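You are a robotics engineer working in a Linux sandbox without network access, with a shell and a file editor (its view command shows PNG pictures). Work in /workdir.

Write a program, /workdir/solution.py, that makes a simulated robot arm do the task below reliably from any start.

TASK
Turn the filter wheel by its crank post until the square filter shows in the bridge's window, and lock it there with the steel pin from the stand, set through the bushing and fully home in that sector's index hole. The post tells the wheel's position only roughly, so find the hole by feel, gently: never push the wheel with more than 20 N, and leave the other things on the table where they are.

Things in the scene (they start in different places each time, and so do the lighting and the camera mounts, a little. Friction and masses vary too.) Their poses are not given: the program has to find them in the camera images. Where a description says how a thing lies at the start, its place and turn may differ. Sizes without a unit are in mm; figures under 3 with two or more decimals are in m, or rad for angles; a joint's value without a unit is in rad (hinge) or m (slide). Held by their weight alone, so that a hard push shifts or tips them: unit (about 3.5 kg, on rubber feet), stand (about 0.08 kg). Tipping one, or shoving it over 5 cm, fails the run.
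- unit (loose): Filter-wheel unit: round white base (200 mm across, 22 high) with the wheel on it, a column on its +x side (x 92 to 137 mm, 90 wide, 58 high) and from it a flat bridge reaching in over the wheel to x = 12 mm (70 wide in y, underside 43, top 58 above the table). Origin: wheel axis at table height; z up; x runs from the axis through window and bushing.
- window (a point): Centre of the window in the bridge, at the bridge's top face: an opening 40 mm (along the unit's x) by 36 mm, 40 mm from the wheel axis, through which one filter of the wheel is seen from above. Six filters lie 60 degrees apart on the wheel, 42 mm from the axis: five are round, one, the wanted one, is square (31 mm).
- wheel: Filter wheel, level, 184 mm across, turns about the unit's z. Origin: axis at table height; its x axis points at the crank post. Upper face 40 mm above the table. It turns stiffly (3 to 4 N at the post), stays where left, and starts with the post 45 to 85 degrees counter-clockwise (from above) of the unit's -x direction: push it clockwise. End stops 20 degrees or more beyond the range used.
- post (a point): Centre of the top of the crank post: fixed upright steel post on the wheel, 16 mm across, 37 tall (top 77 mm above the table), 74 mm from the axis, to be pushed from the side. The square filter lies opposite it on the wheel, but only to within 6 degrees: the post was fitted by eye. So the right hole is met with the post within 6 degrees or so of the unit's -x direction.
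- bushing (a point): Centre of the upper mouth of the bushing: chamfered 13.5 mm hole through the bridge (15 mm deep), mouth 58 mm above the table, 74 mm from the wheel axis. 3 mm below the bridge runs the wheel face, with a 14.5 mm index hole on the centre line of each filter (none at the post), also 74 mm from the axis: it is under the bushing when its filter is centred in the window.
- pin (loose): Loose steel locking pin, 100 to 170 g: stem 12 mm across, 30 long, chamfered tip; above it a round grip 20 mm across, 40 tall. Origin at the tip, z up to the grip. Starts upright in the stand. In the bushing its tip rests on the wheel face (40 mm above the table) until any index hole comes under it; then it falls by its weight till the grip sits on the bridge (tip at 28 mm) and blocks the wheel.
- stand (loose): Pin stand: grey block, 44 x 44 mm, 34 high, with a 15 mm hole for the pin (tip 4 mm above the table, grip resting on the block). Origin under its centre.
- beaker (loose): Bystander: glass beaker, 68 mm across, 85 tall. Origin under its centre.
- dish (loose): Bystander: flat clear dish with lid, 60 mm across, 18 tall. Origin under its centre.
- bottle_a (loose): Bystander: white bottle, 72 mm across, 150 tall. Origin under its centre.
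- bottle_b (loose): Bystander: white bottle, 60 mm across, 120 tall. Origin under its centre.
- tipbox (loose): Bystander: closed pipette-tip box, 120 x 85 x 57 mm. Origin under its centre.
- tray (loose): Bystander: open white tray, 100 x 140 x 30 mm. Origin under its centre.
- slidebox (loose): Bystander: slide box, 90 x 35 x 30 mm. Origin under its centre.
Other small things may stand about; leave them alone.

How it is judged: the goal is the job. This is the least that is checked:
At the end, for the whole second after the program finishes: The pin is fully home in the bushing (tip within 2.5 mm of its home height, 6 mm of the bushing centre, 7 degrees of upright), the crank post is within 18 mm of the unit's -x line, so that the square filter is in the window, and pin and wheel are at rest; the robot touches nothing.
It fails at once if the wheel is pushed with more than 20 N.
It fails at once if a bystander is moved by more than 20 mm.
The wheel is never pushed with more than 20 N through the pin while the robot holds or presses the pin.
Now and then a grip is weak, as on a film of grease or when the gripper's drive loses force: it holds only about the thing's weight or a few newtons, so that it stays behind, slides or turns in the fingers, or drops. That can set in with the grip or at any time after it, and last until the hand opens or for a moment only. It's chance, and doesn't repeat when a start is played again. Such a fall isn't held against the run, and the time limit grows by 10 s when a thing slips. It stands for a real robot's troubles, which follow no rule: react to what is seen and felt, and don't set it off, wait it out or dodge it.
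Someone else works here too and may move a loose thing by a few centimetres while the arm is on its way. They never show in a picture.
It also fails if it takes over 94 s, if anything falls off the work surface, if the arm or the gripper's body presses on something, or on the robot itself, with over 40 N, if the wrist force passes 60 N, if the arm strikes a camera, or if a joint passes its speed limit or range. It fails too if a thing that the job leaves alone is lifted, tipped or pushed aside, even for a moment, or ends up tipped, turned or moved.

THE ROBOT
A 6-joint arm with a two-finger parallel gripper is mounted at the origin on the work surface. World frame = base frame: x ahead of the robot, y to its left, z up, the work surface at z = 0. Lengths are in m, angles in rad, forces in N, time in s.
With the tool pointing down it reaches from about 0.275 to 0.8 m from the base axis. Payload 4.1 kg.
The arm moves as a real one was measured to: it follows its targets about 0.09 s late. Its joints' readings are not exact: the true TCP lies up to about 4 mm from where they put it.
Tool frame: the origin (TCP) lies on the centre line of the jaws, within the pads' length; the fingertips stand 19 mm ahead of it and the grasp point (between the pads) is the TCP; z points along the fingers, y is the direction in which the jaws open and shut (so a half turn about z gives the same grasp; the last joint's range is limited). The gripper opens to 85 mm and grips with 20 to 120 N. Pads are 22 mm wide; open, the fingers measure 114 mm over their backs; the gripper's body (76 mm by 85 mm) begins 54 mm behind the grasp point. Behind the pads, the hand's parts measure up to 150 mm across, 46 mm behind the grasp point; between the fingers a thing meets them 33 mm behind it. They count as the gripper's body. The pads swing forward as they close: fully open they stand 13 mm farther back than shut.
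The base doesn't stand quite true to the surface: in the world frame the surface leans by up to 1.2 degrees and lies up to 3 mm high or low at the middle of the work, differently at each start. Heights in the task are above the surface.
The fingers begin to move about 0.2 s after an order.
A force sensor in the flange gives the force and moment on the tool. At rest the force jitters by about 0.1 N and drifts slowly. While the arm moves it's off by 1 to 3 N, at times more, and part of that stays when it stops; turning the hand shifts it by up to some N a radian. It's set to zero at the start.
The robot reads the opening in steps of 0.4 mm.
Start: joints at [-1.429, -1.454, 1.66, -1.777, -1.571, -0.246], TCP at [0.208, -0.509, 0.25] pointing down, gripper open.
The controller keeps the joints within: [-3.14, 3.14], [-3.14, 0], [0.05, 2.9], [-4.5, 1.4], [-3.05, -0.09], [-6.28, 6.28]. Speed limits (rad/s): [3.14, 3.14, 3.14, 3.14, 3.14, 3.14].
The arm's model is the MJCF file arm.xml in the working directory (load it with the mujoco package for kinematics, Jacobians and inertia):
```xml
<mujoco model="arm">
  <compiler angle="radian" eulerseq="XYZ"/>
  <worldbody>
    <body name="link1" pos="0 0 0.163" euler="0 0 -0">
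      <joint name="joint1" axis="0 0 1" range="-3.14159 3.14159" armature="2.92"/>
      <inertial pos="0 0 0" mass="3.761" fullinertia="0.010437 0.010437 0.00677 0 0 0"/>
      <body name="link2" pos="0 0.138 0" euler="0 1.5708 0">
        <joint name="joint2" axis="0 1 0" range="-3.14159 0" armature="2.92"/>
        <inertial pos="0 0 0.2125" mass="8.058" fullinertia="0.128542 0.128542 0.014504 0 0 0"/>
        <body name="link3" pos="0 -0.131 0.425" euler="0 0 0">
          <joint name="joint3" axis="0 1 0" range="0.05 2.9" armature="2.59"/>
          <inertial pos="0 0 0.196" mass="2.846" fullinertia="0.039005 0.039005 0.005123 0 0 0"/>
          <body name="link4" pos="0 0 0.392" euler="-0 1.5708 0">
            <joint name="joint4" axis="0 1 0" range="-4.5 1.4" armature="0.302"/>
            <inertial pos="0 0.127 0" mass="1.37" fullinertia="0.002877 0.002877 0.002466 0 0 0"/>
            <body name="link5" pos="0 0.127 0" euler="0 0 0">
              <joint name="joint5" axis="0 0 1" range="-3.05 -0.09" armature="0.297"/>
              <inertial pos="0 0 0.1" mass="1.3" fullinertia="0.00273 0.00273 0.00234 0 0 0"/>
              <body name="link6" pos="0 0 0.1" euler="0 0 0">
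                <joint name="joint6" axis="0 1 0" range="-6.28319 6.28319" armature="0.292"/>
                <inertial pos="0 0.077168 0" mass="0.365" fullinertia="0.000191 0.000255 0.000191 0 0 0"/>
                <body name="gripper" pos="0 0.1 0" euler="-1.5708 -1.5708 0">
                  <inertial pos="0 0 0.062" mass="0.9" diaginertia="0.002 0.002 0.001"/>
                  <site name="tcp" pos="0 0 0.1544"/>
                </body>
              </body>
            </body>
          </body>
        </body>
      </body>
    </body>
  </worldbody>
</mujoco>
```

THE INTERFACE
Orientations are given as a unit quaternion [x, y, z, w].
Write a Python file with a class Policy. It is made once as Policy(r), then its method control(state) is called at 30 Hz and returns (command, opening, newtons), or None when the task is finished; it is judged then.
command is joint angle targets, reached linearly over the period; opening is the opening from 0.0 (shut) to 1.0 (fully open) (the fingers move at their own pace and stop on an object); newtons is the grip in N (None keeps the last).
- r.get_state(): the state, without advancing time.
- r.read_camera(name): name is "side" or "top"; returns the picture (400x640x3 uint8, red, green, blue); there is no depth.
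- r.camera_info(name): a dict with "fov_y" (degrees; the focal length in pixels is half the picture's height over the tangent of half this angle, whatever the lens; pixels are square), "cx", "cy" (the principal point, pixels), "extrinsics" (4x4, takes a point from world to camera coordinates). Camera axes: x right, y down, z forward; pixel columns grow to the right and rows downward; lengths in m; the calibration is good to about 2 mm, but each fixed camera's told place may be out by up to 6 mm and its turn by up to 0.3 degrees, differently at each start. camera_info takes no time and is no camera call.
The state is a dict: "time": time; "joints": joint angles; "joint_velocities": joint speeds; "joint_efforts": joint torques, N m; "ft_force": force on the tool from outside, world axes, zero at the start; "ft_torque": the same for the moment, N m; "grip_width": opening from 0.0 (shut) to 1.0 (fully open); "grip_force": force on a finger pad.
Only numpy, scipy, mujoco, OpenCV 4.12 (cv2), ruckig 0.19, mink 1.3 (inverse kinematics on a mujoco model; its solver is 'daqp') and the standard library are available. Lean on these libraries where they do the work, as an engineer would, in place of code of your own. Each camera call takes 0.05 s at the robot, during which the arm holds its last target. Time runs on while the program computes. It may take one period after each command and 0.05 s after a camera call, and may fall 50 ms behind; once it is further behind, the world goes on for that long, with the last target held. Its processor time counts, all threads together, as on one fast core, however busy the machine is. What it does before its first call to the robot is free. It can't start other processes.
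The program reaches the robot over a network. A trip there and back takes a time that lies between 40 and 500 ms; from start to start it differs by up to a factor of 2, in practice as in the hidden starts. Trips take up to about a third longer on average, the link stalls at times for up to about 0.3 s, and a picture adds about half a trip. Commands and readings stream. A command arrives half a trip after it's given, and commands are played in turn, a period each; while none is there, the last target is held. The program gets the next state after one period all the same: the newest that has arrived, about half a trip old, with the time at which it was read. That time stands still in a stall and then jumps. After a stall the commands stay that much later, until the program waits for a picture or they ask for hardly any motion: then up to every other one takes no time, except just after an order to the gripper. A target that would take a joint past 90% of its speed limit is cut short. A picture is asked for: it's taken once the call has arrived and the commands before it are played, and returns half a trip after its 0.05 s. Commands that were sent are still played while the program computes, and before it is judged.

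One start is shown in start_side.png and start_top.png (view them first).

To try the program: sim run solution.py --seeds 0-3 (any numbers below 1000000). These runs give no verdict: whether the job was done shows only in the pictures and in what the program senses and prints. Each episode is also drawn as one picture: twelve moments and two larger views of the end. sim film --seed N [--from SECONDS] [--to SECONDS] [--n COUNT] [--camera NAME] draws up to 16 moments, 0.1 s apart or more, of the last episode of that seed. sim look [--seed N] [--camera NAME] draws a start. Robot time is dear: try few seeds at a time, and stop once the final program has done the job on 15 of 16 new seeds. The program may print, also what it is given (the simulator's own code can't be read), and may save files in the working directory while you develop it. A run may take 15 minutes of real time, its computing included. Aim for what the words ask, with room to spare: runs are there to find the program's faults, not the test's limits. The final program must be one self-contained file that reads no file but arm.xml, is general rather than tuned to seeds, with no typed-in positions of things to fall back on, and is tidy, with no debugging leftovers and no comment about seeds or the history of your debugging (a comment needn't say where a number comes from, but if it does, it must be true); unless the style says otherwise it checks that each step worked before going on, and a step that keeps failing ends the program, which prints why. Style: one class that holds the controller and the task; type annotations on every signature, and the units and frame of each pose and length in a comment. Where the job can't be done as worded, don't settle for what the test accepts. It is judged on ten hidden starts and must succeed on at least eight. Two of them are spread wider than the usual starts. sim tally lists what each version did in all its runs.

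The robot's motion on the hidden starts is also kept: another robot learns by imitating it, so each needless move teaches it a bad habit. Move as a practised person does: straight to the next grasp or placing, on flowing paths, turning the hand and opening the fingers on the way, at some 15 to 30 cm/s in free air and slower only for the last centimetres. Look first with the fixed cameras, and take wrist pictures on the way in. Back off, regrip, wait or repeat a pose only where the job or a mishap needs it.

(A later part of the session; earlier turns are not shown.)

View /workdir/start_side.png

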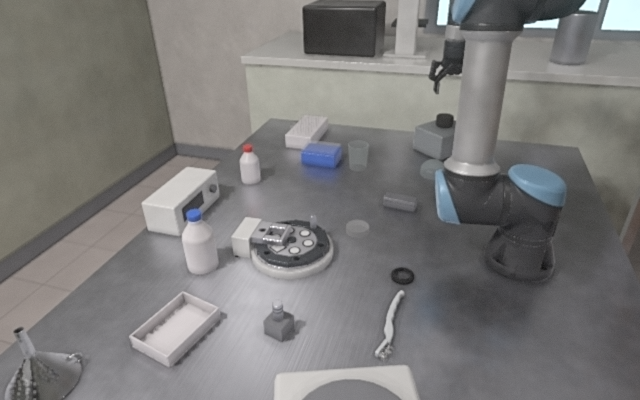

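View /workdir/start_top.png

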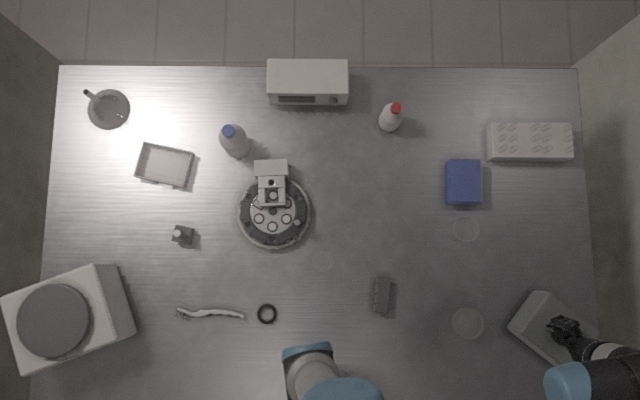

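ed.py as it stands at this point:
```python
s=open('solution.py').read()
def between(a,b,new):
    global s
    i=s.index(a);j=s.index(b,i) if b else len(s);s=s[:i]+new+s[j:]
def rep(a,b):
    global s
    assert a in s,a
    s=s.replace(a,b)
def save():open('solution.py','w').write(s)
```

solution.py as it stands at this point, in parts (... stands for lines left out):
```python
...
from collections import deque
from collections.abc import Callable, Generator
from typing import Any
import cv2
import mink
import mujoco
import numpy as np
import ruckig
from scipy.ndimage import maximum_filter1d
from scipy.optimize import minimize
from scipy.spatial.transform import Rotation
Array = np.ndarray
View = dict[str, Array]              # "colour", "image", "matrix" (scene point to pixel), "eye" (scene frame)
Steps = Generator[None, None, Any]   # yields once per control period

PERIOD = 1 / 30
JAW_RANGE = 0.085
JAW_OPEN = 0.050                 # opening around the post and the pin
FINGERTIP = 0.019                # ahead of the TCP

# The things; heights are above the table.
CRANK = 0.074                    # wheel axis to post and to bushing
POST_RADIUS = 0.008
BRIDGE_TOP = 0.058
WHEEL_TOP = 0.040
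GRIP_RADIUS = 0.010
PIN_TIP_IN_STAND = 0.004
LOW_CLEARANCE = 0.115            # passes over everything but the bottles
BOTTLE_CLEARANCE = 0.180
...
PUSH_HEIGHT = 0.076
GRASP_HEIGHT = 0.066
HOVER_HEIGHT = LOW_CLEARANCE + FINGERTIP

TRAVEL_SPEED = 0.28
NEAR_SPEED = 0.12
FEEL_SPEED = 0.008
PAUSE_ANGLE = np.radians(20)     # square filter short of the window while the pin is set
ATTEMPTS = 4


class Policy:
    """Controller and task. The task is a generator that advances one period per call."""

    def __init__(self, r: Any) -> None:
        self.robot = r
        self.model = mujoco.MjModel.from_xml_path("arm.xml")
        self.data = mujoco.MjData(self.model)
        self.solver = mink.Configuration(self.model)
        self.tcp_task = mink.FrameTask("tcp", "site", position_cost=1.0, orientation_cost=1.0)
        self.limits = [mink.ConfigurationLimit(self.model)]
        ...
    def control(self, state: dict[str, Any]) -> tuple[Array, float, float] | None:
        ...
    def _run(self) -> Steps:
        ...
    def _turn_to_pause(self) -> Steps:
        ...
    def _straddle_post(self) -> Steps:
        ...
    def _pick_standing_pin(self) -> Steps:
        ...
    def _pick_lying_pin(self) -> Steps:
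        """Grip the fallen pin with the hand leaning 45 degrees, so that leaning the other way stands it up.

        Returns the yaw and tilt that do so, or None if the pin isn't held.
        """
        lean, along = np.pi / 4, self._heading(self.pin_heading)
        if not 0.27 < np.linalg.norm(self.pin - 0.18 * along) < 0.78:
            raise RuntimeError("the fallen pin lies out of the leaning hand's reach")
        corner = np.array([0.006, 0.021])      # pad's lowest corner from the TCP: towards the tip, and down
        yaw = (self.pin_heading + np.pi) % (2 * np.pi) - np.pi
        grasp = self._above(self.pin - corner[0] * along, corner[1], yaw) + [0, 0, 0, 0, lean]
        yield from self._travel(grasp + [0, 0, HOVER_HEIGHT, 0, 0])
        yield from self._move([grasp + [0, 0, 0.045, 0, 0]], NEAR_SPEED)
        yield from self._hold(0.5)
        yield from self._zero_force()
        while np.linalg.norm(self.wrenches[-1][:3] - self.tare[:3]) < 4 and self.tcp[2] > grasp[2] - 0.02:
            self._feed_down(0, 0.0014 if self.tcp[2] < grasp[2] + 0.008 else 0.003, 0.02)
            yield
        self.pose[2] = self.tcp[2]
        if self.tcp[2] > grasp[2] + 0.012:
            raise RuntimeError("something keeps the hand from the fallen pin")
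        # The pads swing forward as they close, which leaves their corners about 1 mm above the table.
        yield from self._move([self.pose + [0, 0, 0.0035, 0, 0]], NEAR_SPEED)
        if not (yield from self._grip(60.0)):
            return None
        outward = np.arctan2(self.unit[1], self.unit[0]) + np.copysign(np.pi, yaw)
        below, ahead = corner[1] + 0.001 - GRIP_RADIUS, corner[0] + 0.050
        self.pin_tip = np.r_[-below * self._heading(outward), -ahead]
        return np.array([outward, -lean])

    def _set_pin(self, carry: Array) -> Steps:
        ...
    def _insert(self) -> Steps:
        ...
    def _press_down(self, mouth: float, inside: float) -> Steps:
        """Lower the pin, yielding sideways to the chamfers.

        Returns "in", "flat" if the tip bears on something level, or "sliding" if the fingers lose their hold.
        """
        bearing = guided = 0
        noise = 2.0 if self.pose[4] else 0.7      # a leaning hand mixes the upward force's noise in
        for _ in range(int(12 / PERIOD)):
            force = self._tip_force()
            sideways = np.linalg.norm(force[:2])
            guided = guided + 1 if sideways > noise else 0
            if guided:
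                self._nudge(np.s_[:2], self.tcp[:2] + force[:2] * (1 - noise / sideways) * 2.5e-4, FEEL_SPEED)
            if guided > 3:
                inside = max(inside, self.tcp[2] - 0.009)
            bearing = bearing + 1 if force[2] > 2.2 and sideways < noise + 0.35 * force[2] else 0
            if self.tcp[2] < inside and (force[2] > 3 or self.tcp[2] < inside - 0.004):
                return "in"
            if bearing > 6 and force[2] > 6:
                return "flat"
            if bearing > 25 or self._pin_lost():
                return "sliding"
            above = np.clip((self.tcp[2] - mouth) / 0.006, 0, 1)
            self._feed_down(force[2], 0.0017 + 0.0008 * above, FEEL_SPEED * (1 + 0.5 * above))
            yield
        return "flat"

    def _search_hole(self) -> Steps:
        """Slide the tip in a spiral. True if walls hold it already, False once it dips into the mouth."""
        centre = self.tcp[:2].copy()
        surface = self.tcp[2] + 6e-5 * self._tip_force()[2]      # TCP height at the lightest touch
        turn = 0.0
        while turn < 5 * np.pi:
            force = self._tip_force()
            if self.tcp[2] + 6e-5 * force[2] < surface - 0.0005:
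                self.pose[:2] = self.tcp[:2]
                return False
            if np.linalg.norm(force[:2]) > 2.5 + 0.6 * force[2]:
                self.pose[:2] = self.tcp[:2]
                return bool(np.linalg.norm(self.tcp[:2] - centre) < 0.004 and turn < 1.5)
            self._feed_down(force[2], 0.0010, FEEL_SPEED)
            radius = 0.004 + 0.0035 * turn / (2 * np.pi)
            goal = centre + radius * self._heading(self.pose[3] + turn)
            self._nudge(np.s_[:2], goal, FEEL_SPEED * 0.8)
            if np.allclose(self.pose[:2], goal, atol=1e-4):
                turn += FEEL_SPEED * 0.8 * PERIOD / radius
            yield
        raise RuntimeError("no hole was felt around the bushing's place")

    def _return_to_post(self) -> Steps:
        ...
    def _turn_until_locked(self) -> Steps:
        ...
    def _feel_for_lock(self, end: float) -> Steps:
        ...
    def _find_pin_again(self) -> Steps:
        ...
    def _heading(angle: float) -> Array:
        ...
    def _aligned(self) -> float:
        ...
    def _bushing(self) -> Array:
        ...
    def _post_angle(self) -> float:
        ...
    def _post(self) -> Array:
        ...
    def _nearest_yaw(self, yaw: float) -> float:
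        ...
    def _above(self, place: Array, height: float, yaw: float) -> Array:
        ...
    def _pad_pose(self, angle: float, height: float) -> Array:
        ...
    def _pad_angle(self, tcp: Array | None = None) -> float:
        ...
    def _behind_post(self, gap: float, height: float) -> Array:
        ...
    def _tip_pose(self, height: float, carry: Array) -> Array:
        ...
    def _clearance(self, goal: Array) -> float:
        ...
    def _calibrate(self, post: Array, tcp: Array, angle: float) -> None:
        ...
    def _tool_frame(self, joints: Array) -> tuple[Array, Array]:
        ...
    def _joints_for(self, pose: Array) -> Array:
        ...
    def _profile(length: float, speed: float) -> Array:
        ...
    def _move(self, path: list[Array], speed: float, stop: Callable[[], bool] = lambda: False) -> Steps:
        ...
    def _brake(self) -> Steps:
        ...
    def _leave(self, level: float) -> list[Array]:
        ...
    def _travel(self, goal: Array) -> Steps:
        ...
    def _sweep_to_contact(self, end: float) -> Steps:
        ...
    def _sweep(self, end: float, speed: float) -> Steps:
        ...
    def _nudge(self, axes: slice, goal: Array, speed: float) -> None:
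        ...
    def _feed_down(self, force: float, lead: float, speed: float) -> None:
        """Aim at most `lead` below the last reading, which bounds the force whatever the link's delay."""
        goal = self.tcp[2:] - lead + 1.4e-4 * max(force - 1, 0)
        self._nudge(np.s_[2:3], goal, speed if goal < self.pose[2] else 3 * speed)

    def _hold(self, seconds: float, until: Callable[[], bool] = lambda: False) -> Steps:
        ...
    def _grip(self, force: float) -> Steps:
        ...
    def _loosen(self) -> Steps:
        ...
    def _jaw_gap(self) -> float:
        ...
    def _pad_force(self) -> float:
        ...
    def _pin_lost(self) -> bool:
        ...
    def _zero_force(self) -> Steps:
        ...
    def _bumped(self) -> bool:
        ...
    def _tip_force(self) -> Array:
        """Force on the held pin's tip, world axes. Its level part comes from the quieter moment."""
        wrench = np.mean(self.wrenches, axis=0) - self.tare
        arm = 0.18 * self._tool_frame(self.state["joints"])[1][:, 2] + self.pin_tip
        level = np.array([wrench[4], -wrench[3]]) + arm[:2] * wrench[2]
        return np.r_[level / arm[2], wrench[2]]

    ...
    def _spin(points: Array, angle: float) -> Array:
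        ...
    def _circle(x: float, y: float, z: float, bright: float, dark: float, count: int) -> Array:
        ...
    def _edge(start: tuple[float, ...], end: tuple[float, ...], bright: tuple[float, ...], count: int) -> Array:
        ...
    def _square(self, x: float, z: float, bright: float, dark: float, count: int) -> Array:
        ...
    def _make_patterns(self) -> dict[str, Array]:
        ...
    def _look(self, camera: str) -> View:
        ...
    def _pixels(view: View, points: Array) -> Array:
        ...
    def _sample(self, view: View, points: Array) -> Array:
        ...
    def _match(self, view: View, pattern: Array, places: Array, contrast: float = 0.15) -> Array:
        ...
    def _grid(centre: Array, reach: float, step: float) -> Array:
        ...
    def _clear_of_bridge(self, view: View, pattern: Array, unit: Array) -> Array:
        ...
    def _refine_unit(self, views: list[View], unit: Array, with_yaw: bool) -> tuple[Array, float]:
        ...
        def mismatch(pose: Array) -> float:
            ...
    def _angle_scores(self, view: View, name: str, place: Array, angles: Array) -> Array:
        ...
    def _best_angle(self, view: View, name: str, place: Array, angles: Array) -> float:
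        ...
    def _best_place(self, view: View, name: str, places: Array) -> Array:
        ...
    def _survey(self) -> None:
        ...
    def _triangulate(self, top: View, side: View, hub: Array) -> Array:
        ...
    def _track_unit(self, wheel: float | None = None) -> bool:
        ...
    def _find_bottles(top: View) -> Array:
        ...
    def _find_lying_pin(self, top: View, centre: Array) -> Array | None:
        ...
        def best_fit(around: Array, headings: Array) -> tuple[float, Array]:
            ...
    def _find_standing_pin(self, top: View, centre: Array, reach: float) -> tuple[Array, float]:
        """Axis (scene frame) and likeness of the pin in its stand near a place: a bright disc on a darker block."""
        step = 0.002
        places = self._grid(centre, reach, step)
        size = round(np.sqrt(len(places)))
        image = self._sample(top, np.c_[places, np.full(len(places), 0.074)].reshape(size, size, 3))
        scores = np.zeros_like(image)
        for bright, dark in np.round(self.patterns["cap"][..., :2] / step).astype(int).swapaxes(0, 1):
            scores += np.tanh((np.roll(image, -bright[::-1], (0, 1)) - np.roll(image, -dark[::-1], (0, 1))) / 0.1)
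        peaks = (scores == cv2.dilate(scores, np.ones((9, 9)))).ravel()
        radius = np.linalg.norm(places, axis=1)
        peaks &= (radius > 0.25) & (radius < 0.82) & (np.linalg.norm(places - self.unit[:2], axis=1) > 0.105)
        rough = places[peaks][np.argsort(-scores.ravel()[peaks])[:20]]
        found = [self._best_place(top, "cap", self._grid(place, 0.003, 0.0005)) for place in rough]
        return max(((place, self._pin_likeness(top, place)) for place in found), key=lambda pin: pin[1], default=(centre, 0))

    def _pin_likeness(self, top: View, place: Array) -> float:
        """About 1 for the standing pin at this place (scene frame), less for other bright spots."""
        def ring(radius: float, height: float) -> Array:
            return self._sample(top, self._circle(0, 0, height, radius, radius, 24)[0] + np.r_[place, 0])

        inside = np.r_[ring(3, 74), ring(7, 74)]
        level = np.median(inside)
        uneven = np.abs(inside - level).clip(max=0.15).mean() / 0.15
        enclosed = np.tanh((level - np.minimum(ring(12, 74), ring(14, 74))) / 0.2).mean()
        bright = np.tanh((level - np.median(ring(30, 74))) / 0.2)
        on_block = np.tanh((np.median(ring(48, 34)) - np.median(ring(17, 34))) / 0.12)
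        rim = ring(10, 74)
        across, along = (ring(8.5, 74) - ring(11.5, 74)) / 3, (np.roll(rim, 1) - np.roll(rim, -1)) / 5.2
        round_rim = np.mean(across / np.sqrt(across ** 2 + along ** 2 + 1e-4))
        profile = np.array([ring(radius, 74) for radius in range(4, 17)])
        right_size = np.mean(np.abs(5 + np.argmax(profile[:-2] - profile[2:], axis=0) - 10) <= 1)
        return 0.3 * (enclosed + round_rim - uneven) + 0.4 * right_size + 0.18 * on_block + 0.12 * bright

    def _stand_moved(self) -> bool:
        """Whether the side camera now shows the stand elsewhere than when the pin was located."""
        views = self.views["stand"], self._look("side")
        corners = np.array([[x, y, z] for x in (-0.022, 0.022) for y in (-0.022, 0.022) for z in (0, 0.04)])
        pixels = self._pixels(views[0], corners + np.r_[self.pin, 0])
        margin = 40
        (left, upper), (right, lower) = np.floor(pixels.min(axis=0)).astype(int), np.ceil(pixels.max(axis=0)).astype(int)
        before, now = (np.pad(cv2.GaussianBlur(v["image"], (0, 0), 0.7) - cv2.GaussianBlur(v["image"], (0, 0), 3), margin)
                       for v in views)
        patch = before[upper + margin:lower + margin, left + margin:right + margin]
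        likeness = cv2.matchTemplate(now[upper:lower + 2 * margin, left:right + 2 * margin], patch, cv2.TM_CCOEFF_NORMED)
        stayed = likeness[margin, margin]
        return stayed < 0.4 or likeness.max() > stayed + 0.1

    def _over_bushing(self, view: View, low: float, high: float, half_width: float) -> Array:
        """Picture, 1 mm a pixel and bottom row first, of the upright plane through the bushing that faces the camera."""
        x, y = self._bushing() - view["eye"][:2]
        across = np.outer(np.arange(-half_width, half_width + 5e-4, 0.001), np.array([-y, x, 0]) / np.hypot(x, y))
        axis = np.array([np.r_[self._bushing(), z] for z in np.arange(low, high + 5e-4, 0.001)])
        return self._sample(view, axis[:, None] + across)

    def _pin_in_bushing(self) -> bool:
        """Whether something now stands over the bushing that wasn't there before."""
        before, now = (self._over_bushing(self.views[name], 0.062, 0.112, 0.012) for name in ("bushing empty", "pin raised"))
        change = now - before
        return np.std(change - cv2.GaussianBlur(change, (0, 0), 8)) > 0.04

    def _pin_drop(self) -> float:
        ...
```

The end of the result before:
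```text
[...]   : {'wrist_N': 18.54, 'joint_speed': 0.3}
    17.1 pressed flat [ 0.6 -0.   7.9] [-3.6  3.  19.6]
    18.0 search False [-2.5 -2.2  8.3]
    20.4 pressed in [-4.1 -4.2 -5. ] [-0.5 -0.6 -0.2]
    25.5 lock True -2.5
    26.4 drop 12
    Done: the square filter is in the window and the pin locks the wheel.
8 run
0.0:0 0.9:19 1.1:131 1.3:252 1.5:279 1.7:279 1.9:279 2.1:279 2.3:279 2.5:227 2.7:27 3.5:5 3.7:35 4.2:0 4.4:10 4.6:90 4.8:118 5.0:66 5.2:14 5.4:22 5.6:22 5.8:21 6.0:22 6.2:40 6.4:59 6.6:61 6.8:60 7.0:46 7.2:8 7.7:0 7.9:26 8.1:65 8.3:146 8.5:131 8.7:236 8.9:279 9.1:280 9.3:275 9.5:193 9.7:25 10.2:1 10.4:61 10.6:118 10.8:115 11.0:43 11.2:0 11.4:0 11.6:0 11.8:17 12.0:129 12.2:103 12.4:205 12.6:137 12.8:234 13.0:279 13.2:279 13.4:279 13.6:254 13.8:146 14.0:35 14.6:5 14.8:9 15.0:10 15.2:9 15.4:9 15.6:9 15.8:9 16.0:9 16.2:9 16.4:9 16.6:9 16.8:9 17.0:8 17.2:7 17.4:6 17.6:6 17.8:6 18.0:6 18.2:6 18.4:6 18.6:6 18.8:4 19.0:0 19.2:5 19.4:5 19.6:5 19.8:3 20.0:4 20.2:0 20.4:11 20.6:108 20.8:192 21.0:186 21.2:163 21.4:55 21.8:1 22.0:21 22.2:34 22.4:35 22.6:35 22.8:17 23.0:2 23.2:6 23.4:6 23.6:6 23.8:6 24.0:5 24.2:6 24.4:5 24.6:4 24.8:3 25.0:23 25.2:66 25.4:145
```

```bash
cd /workdir; python - <<'E'
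from ed import *
rep('''            above = np.clip((self.tcp[2] - mouth) / 0.006, 0, 1)
            self._feed_down(force[2], 0.0017 + 0.0008 * above, FEEL_SPEED * (1 + 0.5 * above))
''','''            # The lead is shortest where the tip may meet the wheel.
            lead = np.interp(mouth - self.tcp[2], [-0.006, 0.001, 0.005], [0.0023, 0.0018, 0.0013])
            self._feed_down(force[2], lead, 1.5 * FEEL_SPEED)
''')
rep('''ATTEMPTS = 4
''','''ATTEMPTS = 4

# Compliances, m/N.
HAND_GIVE = 6e-5                 # along the pin; the part that the joint readings don't show
YIELD_UP = 1.4e-4                # retreat of the target under an upward force
YIELD_SIDEWAYS = 2.5e-4
''')
rep("+ 6e-5 * self","+ HAND_GIVE * self");rep("+ 6e-5 * force","+ HAND_GIVE * force");rep("+ 1.4e-4 * max","+ YIELD_UP * max")
rep("""                self._nudge(np.s_[:2], self.tcp[:2] + force[:2] * (1 - noise / sideways) * 2.5e-4, FEEL_SPEED)""","""                excess = force[:2] * (1 - noise / sideways)
                self._nudge(np.s_[:2], self.tcp[:2] + YIELD_SIDEWAYS * excess, FEEL_SPEED)""")
rep("FINGERTIP = 0.019                # ahead of the TCP\n","FINGERTIP = 0.019                # ahead of the TCP\nSENSOR_TO_TCP = 0.18             # rough lever of the force sensor's moment\n")
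rep("arm = 0.18 * self","arm = SENSOR_TO_TCP * self")
rep('''        if not 0.27 < np.linalg.norm(self.pin - 0.18 * along) < 0.78:''','''        wrist = self.pin - 0.18 * along        # scene frame
        if not 0.27 < np.linalg.norm(wrist) < 0.78:''')
rep("        below, ahead = corner","        # The pin's axis and tip, from the TCP as it lay: down, and along the axis.\n        below, ahead = corner")
rep('''        return max(((place, self._pin_likeness(top, place)) for place in found), key=lambda pin: pin[1], default=(centre, 0))''','''        rated = [(place, self._pin_likeness(top, place)) for place in found]
        return max(rated, key=lambda pin: pin[1], default=(centre, 0))''')
rep('''        def ring(radius: float, height: float) -> Array:
''','''        def ring(radius: float, height: float) -> Array:
            """Brightness round a circle about the place; radius and height above the table in mm."""
''')
between('        (left, upper), (right, lower)','        stayed = likeness','''        left, upper = np.floor(pixels.min(axis=0)).astype(int)
        right, lower = np.ceil(pixels.max(axis=0)).astype(int) + 2 * margin
        details = (cv2.GaussianBlur(v["image"], (0, 0), 0.7) - cv2.GaussianBlur(v["image"], (0, 0), 3) for v in views)
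        before, now = (np.pad(detail, margin)[upper:lower, left:right] for detail in details)
        likeness = cv2.matchTemplate(now, before[margin:-margin, margin:-margin], cv2.TM_CCOEFF_NORMED)
''')
rep('''        margin = 40
''','''        margin = 40      # pixels searched on each side
''')
rep('''        pixels = self._pixels(views[0], corners + np.r_[self.pin, 0])
''','''        pixels = self._pixels(views[0], corners + np.r_[self.pin, 0])
        height, width = views[0]["image"].shape
        if (pixels < 0).any() or (pixels >= [width, height]).any():
            return False      # Out of this camera's sight: the grip will tell.
''')
rep('''        """Picture, 1 mm a pixel and bottom row first, of the upright plane through the bushing that faces the camera."""''','''        """Picture of the space over the bushing between two heights: 1 mm a pixel, bottom row first."""''')
rep('''        before, now = (self._over_bushing(self.views[name], 0.062, 0.112, 0.012) for name in ("bushing empty", "pin raised"))
''','''        views = self.views["bushing empty"], self.views["pin raised"]
        before, now = (self._over_bushing(view, 0.062, 0.112, 0.012) for view in views)
''')
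save()
E
awk 'length>120{print NR": "$0}' solution.py; sed -n '312,600p' solution.py
```

```text
629:             "rough": np.hstack([circle(0, 0, 40, 55, 66, 16), circle(0, 0, 40, 55, 82, 12), circle(0, 0, 40, 15, 5, 4)]),
        """Slide the open fingers off the pin and around the post; False if the pin isn't in the bushing."""
        self.sense = 1
        behind = self._behind_post(0.007, PUSH_HEIGHT)
        over = behind + 0.25 * (self.pose - behind)
        over[2] = max(self.pose[2], 0.104 + self.offset[2]) + 0.005
        path = [over, behind]
        if self.pose[4]:
            back = np.r_[-0.05 * self._tool_frame(self.state["joints"])[1][:, 2], 0, 0]
            path = [self.pose + back, self._behind_post(0.007, HOVER_HEIGHT), behind]
        yield from self._move(path, 0.2)
        self._track_unit()
        self.views["pin raised"] = self.views["latest"]
        return self._pin_in_bushing()

    def _turn_until_locked(self) -> Steps:
        """Push the post on until the fallen pin blocks the wheel, and withdraw; True if the pin is home."""
        yield from self._sweep(self._aligned() + self.sense * np.radians(3.5), 0.035)
        locked = yield from self._feel_for_lock(self._aligned() - self.sense * np.radians(9))
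        yield from self._move(self._leave(HOVER_HEIGHT + self.offset[2]), 0.2)
        self._track_unit(self.unit[2])
        return locked and abs(self.unit[3] - self.unit[2]) < np.radians(6) and self._pin_drop() > 0.006

    def _feel_for_lock(self, end: float) -> Steps:
        """Creep on to a pad angle, never far ahead of the last reading; True when the wheel is blocked."""
        angle = self._pad_angle(self.pose[:3])
        blocked = np.clip(self._pad_force(), 3.5, 5.0) + 3
        for _ in range(int(12 / PERIOD)):
            if self._pad_force() > blocked:
                return True
            if self.sense * (angle - end) < 0:
                break
            slack = 0.0018 - self.sense * (self._pad_angle() - angle) * CRANK
            angle -= self.sense * np.clip(slack, 0, 0.006 * PERIOD) / CRANK
            self.pose = self._pad_pose(angle, PUSH_HEIGHT)
            yield
        return False

    def _find_pin_again(self) -> Steps:
        """Swing the arm out of the top camera's way and locate the pin anew, standing or fallen."""
        self.opening = JAW_OPEN
        last_held = self.tcp[:2]
        yield from self._hold(1.0, lambda: self._jaw_gap() > 0.030)
        bearing = min(np.arctan2(y, x) for x, y in (self.pin, last_held))
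        yield from self._travel(np.r_[0.32 * self._heading(max(bearing - 0.55, -1.3)), 0.2, self.pose[3], 0])
        for _ in range(ATTEMPTS):
            top = self._look("top")
            self._track_unit(self.unit[3])
            self.views["stand"] = self.views["latest"]
            standing, likeness = self._find_standing_pin(top, self.pin, 0.08)
            lying = None if likeness > 0.88 else self._find_lying_pin(top, last_held)
            if lying is None and likeness > 0.78:
                self.pin, self.pin_heading = standing, None
                return
            if lying is not None:
                pattern = self._spin(self.patterns["lying"], lying[2])
                if self._match(self._look("top"), pattern, lying[:2], 0.2)[0] > 0.4:
                    self.pin, self.pin_heading = lying[:2], lying[2]
                    return
            yield from self._hold(1.0)      # it may still be rolling
        raise RuntimeError("the pin is neither in its stand nor at rest on the open table")

    # -------------------------------------------------------- task geometry

    @staticmethod
    def _heading(angle: float) -> Array:
        return np.array([np.cos(angle), np.sin(angle)])

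    def _aligned(self) -> float:
        """Heading of the post from the wheel axis when the square filter is in the window."""
        return self.unit[2] + np.pi + self.post_skew

    def _bushing(self) -> Array:
        """Bushing's axis, scene frame."""
        return self.unit[:2] + CRANK * self._heading(self.unit[2])

    def _post_angle(self) -> float:
        """Heading of the post from the wheel axis."""
        return self.unit[3] + np.pi + self.post_skew

    def _post(self) -> Array:
        """Post's axis, scene frame."""
        return self.unit[:2] + CRANK * self._heading(self._post_angle())

    def _nearest_yaw(self, yaw: float) -> float:
        """Of yaw and its half turns, which grasp alike, the one nearest the present yaw."""
        return yaw + np.pi * np.round((self.pose[3] - yaw) / np.pi)

    def _above(self, place: Array, height: float, yaw: float) -> Array:
        """Upright hand pose over a place in the scene frame, at a height above the table."""
        return np.r_[np.r_[place, height] + self.offset, yaw, 0]

    def _pad_pose(self, angle: float, height: float) -> Array:
        """Hand pose whose trailing pad just touches a post at this heading from the wheel axis."""
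        ahead = self.sense * (JAW_OPEN / 2 - POST_RADIUS) * self._heading(angle - np.pi / 2)
        return self._above(self.unit[:2] + CRANK * self._heading(angle) + ahead, height, self._nearest_yaw(angle))

    def _pad_angle(self, tcp: Array | None = None) -> float:
        """Inverse of _pad_pose for a TCP position in the world frame, by default the measured one."""
        x, y = ((self.tcp if tcp is None else tcp) - self.offset)[:2] - self.unit[:2]
        angle = np.arctan2(y, x) + self.sense * np.arctan2(JAW_OPEN / 2 - POST_RADIUS, CRANK)
        return self.unit[2] + (angle - self.unit[2]) % (2 * np.pi)

    def _behind_post(self, gap: float, height: float) -> Array:
        """Hand pose with the trailing pad this far short of the post."""
        return self._pad_pose(self._post_angle() + self.sense * gap / CRANK, height)

    def _tip_pose(self, height: float, carry: Array) -> Array:
        """Hand pose of this yaw and tilt with the held pin's tip over the bushing, at a height above the table."""
        return np.r_[np.r_[self._bushing(), height] + self.offset - self.pin_tip, carry]

    def _clearance(self, goal: Array) -> float:
        """World height that is free on the straight way to a hand pose."""
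        way = np.linspace(self.pose[:2], goal[:2], 40) - self.offset[:2]
        near_bottle = (np.linalg.norm(way[:, None] - self.bottles, axis=2) < 0.075).any()
        return (BOTTLE_CLEARANCE if near_bottle else LOW_CLEARANCE) + self.offset[2]

    def _calibrate(self, post: Array, tcp: Array, angle: float) -> None:
        """Kalman update of the offset: the pad, at this TCP (world) and angle, touched the post (scene)."""
        normal = self.sense * self._heading(angle - np.pi / 2)
        felt = normal @ (tcp[:2] - post) - (self._jaw_gap() / 2 - POST_RADIUS)
        surprise = felt - normal @ self.offset[:2]
        variance = normal @ self.offset_cov @ normal + 0.0008 ** 2
        if abs(surprise) < 4 * np.sqrt(variance):
            gain = self.offset_cov @ normal / variance
            self.offset[:2] += gain * surprise
            self.offset_cov -= np.outer(gain, normal @ self.offset_cov)

    # --------------------------------------------------------------- motion

    def _tool_frame(self, joints: Array) -> tuple[Array, Array]:
        """TCP position and tool axes in the world frame."""
        self.data.qpos[:] = joints
        mujoco.mj_kinematics(self.model, self.data)
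        site = self.data.site("tcp")
        return site.xpos.copy(), site.xmat.reshape(3, 3).copy()

    def _joints_for(self, pose: Array) -> Array:
        axes = Rotation.from_euler("ZYX", [pose[3], -pose[4], np.pi]).as_matrix()
        self.tcp_task.set_target(mink.SE3.from_rotation_and_translation(mink.SO3.from_matrix(axes), pose[:3]))
        for _ in range(3):
            step = mink.solve_ik(self.solver, [self.tcp_task], 1.0, "daqp", damping=1e-6, limits=self.limits)
            self.solver.integrate_inplace(step, 1.0)
        return self.solver.q

    @staticmethod
    def _profile(length: float, speed: float) -> Array:
        """Distance covered after each period of a jerk-limited move from rest to rest."""
        request = ruckig.InputParameter(1)
        request.target_position = [length]
        request.max_velocity, request.max_acceleration, request.max_jerk = [speed], [0.7], [5.0]
        motion = ruckig.Trajectory(1)
        ruckig.Ruckig(1).calculate(request, motion)
        times = np.arange(PERIOD, motion.duration + PERIOD, PERIOD)
        return np.array([motion.at_time(min(t, motion.duration))[0][0] for t in times])

    def _move(self, path: list[Array], speed: float, stop: Callable[[], bool] = lambda: False) -> Steps:
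        """Flow through hand poses, overlapping the legs to round the corners; False if stopped."""
        steps = np.zeros((0, 5))
        begin = 0
        for start, goal in zip([self.pose] + path, path):
            leg = goal - start
            length = max(np.linalg.norm(leg[:3]), 0.22 * np.linalg.norm(leg[3:]))
            if length < 1e-4:
                continue
            covered = self._profile(length, speed)
            begin = max(begin, len(steps) - len(covered) + 3) if len(steps) else 0
            steps = np.pad(steps, ((0, max(0, begin + len(covered) - len(steps))), (0, 0)))
            steps[begin:begin + len(covered)] += np.outer(np.diff(covered, prepend=0), leg / length)
            begin += int(np.searchsorted(covered, max(length - 0.035, 0.45 * length)))
        for step in steps:
            if stop():
                yield from self._brake()
                return False
            self.pose = self.pose + step
            yield
        return True

    def _brake(self) -> Steps:
        """Come to rest: back at once from a contact, smoothly in free air."""
        if self._bumped():
            self.pose[:3] = self.tcp + [0, 0, 0.002]
            yield
            return
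        velocity = self.velocity
        for share in np.linspace(1, 0, 9):
            self.pose = self.pose + share * velocity * PERIOD
            yield

    def _leave(self, level: float) -> list[Array]:
        """Hand poses that take the fingers off the post, if they touch it, and up to a world height."""
        up = np.r_[self.pose[:2], max(self.pose[2], level), self.pose[3:]]
        if self._pad_force() < 1 or self._jaw_gap() < 0.030:
            return [up]
        back = np.r_[0.008 * self.sense * self._heading(self._pad_angle() + np.pi / 2), 0, 0, 0]
        return [self.pose + back, up + back]

    def _travel(self, goal: Array) -> Steps:
        """Take the empty hand to a hand pose, clear of the things on the table."""
        level = self._clearance(goal) + FINGERTIP
        yield from self._move(self._leave(level) + [np.r_[goal[:2], max(goal[2], level), goal[3:]], goal], TRAVEL_SPEED)

    def _sweep_to_contact(self, end: float) -> Steps:
        """Bring the pad up to the post. Returns the TCP (world frame) at first touch, or None."""
        angle, free = self._pad_angle(self.pose[:3]), self.tcp
        while self.sense * (angle - end) > 0:
            if self._pad_force() > 1:
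                return (free + self.tcp) / 2
            free = self.tcp
            angle -= self.sense * 0.022 * PERIOD / CRANK
            self.pose = self._pad_pose(angle, PUSH_HEIGHT)
            yield
        return None

    def _sweep(self, end: float, speed: float) -> Steps:
        """Push the post round to a pad angle, or until the wheel resists."""
        angle = self._pad_angle(self.pose[:3])
        error = self.pose - self._pad_pose(angle, PUSH_HEIGHT)
        pace = np.linalg.norm(self.velocity[:2])
        while (left := self.sense * (angle - end) * CRANK) > 0 and self._pad_force() < 9:
            pace = min(speed, pace + 0.15 * PERIOD, np.sqrt(0.2 * left) + 0.004)
            angle -= self.sense * pace * PERIOD / CRANK
            error *= 0.85
            self.pose = self._pad_pose(angle, PUSH_HEIGHT) + error
            yield

    def _nudge(self, axes: slice, goal: Array, speed: float) -> None:
        """Step these coordinates of the hand pose towards a goal (world frame)."""
        gap = goal - self.pose[axes]
        self.pose[axes] += gap * min(1, speed * PERIOD / max(np.linalg.norm(gap), 1e-9))

    def _feed_down(self, force: float, lead: float, speed: float) -> None:
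        """Aim at most `lead` below the last reading, which bounds the force whatever the link's delay."""
        goal = self.tcp[2:] - lead + YIELD_UP * max(force - 1, 0)
        self._nudge(np.s_[2:3], goal, speed if goal < self.pose[2] else 3 * speed)

    def _hold(self, seconds: float, until: Callable[[], bool] = lambda: False) -> Steps:
        """Keep the pose for a time, or until a condition holds; True in that case."""
        for _ in range(round(seconds / PERIOD)):
            if until():
                return True
            yield
        return False

    def _grip(self, force: float) -> Steps:
        """Close the fingers, once more if their force stays low; True if they hold the pin's grip."""
        self.grip_force = force
        for attempt in range(2):
            if attempt:
                yield from self._loosen()
            self.opening = 0.0
            if (yield from self._hold(1.5, lambda: self._pin_lost() or self.state["grip_force"] > 0.5 * force)):
                break
        return not self._pin_lost() and self._jaw_gap() < 0.024

    def _loosen(self) -> Steps:
        """Open the fingers just clear of the pin."""
        self.opening = 0.026
        yield from self._hold(1.0, lambda: self._jaw_gap() > 0.024)

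    # ---------------------------------------------------------------- touch

    def _jaw_gap(self) -> float:
        return self.state["grip_width"] * JAW_RANGE

    def _pad_force(self) -> float:
        """Force on the one pad that pushes the post; the reading is the mean of both pads."""
        return 2 * self.state["grip_force"]

    def _pin_lost(self) -> bool:
        return self._jaw_gap() < 0.014

    def _zero_force(self) -> Steps:
        """Take the next readings, with the hand at rest and free, as zero."""
        yield from self._hold(2 * PERIOD)
        self.tare = np.mean(self.wrenches, axis=0)

    def _bumped(self) -> bool:
        return self.state["ft_force"][2] - self.tare[2] > 7

    def _tip_force(self) -> Array:
        """Force on the held pin's tip, world axes. Its level part comes from the quieter moment."""
        wrench = np.mean(self.wrenches, axis=0) - self.tare
        arm = SENSOR_TO_TCP * self._tool_frame(self.state["joints"])[1][:, 2] + self.pin_tip
        level = np.array([wrench[4], -wrench[3]]) + arm[:2] * wrench[2]
        return np.r_[level / arm[2], wrench[2]]

    # --------------------------------------------------------------- vision

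    @staticmethod
```

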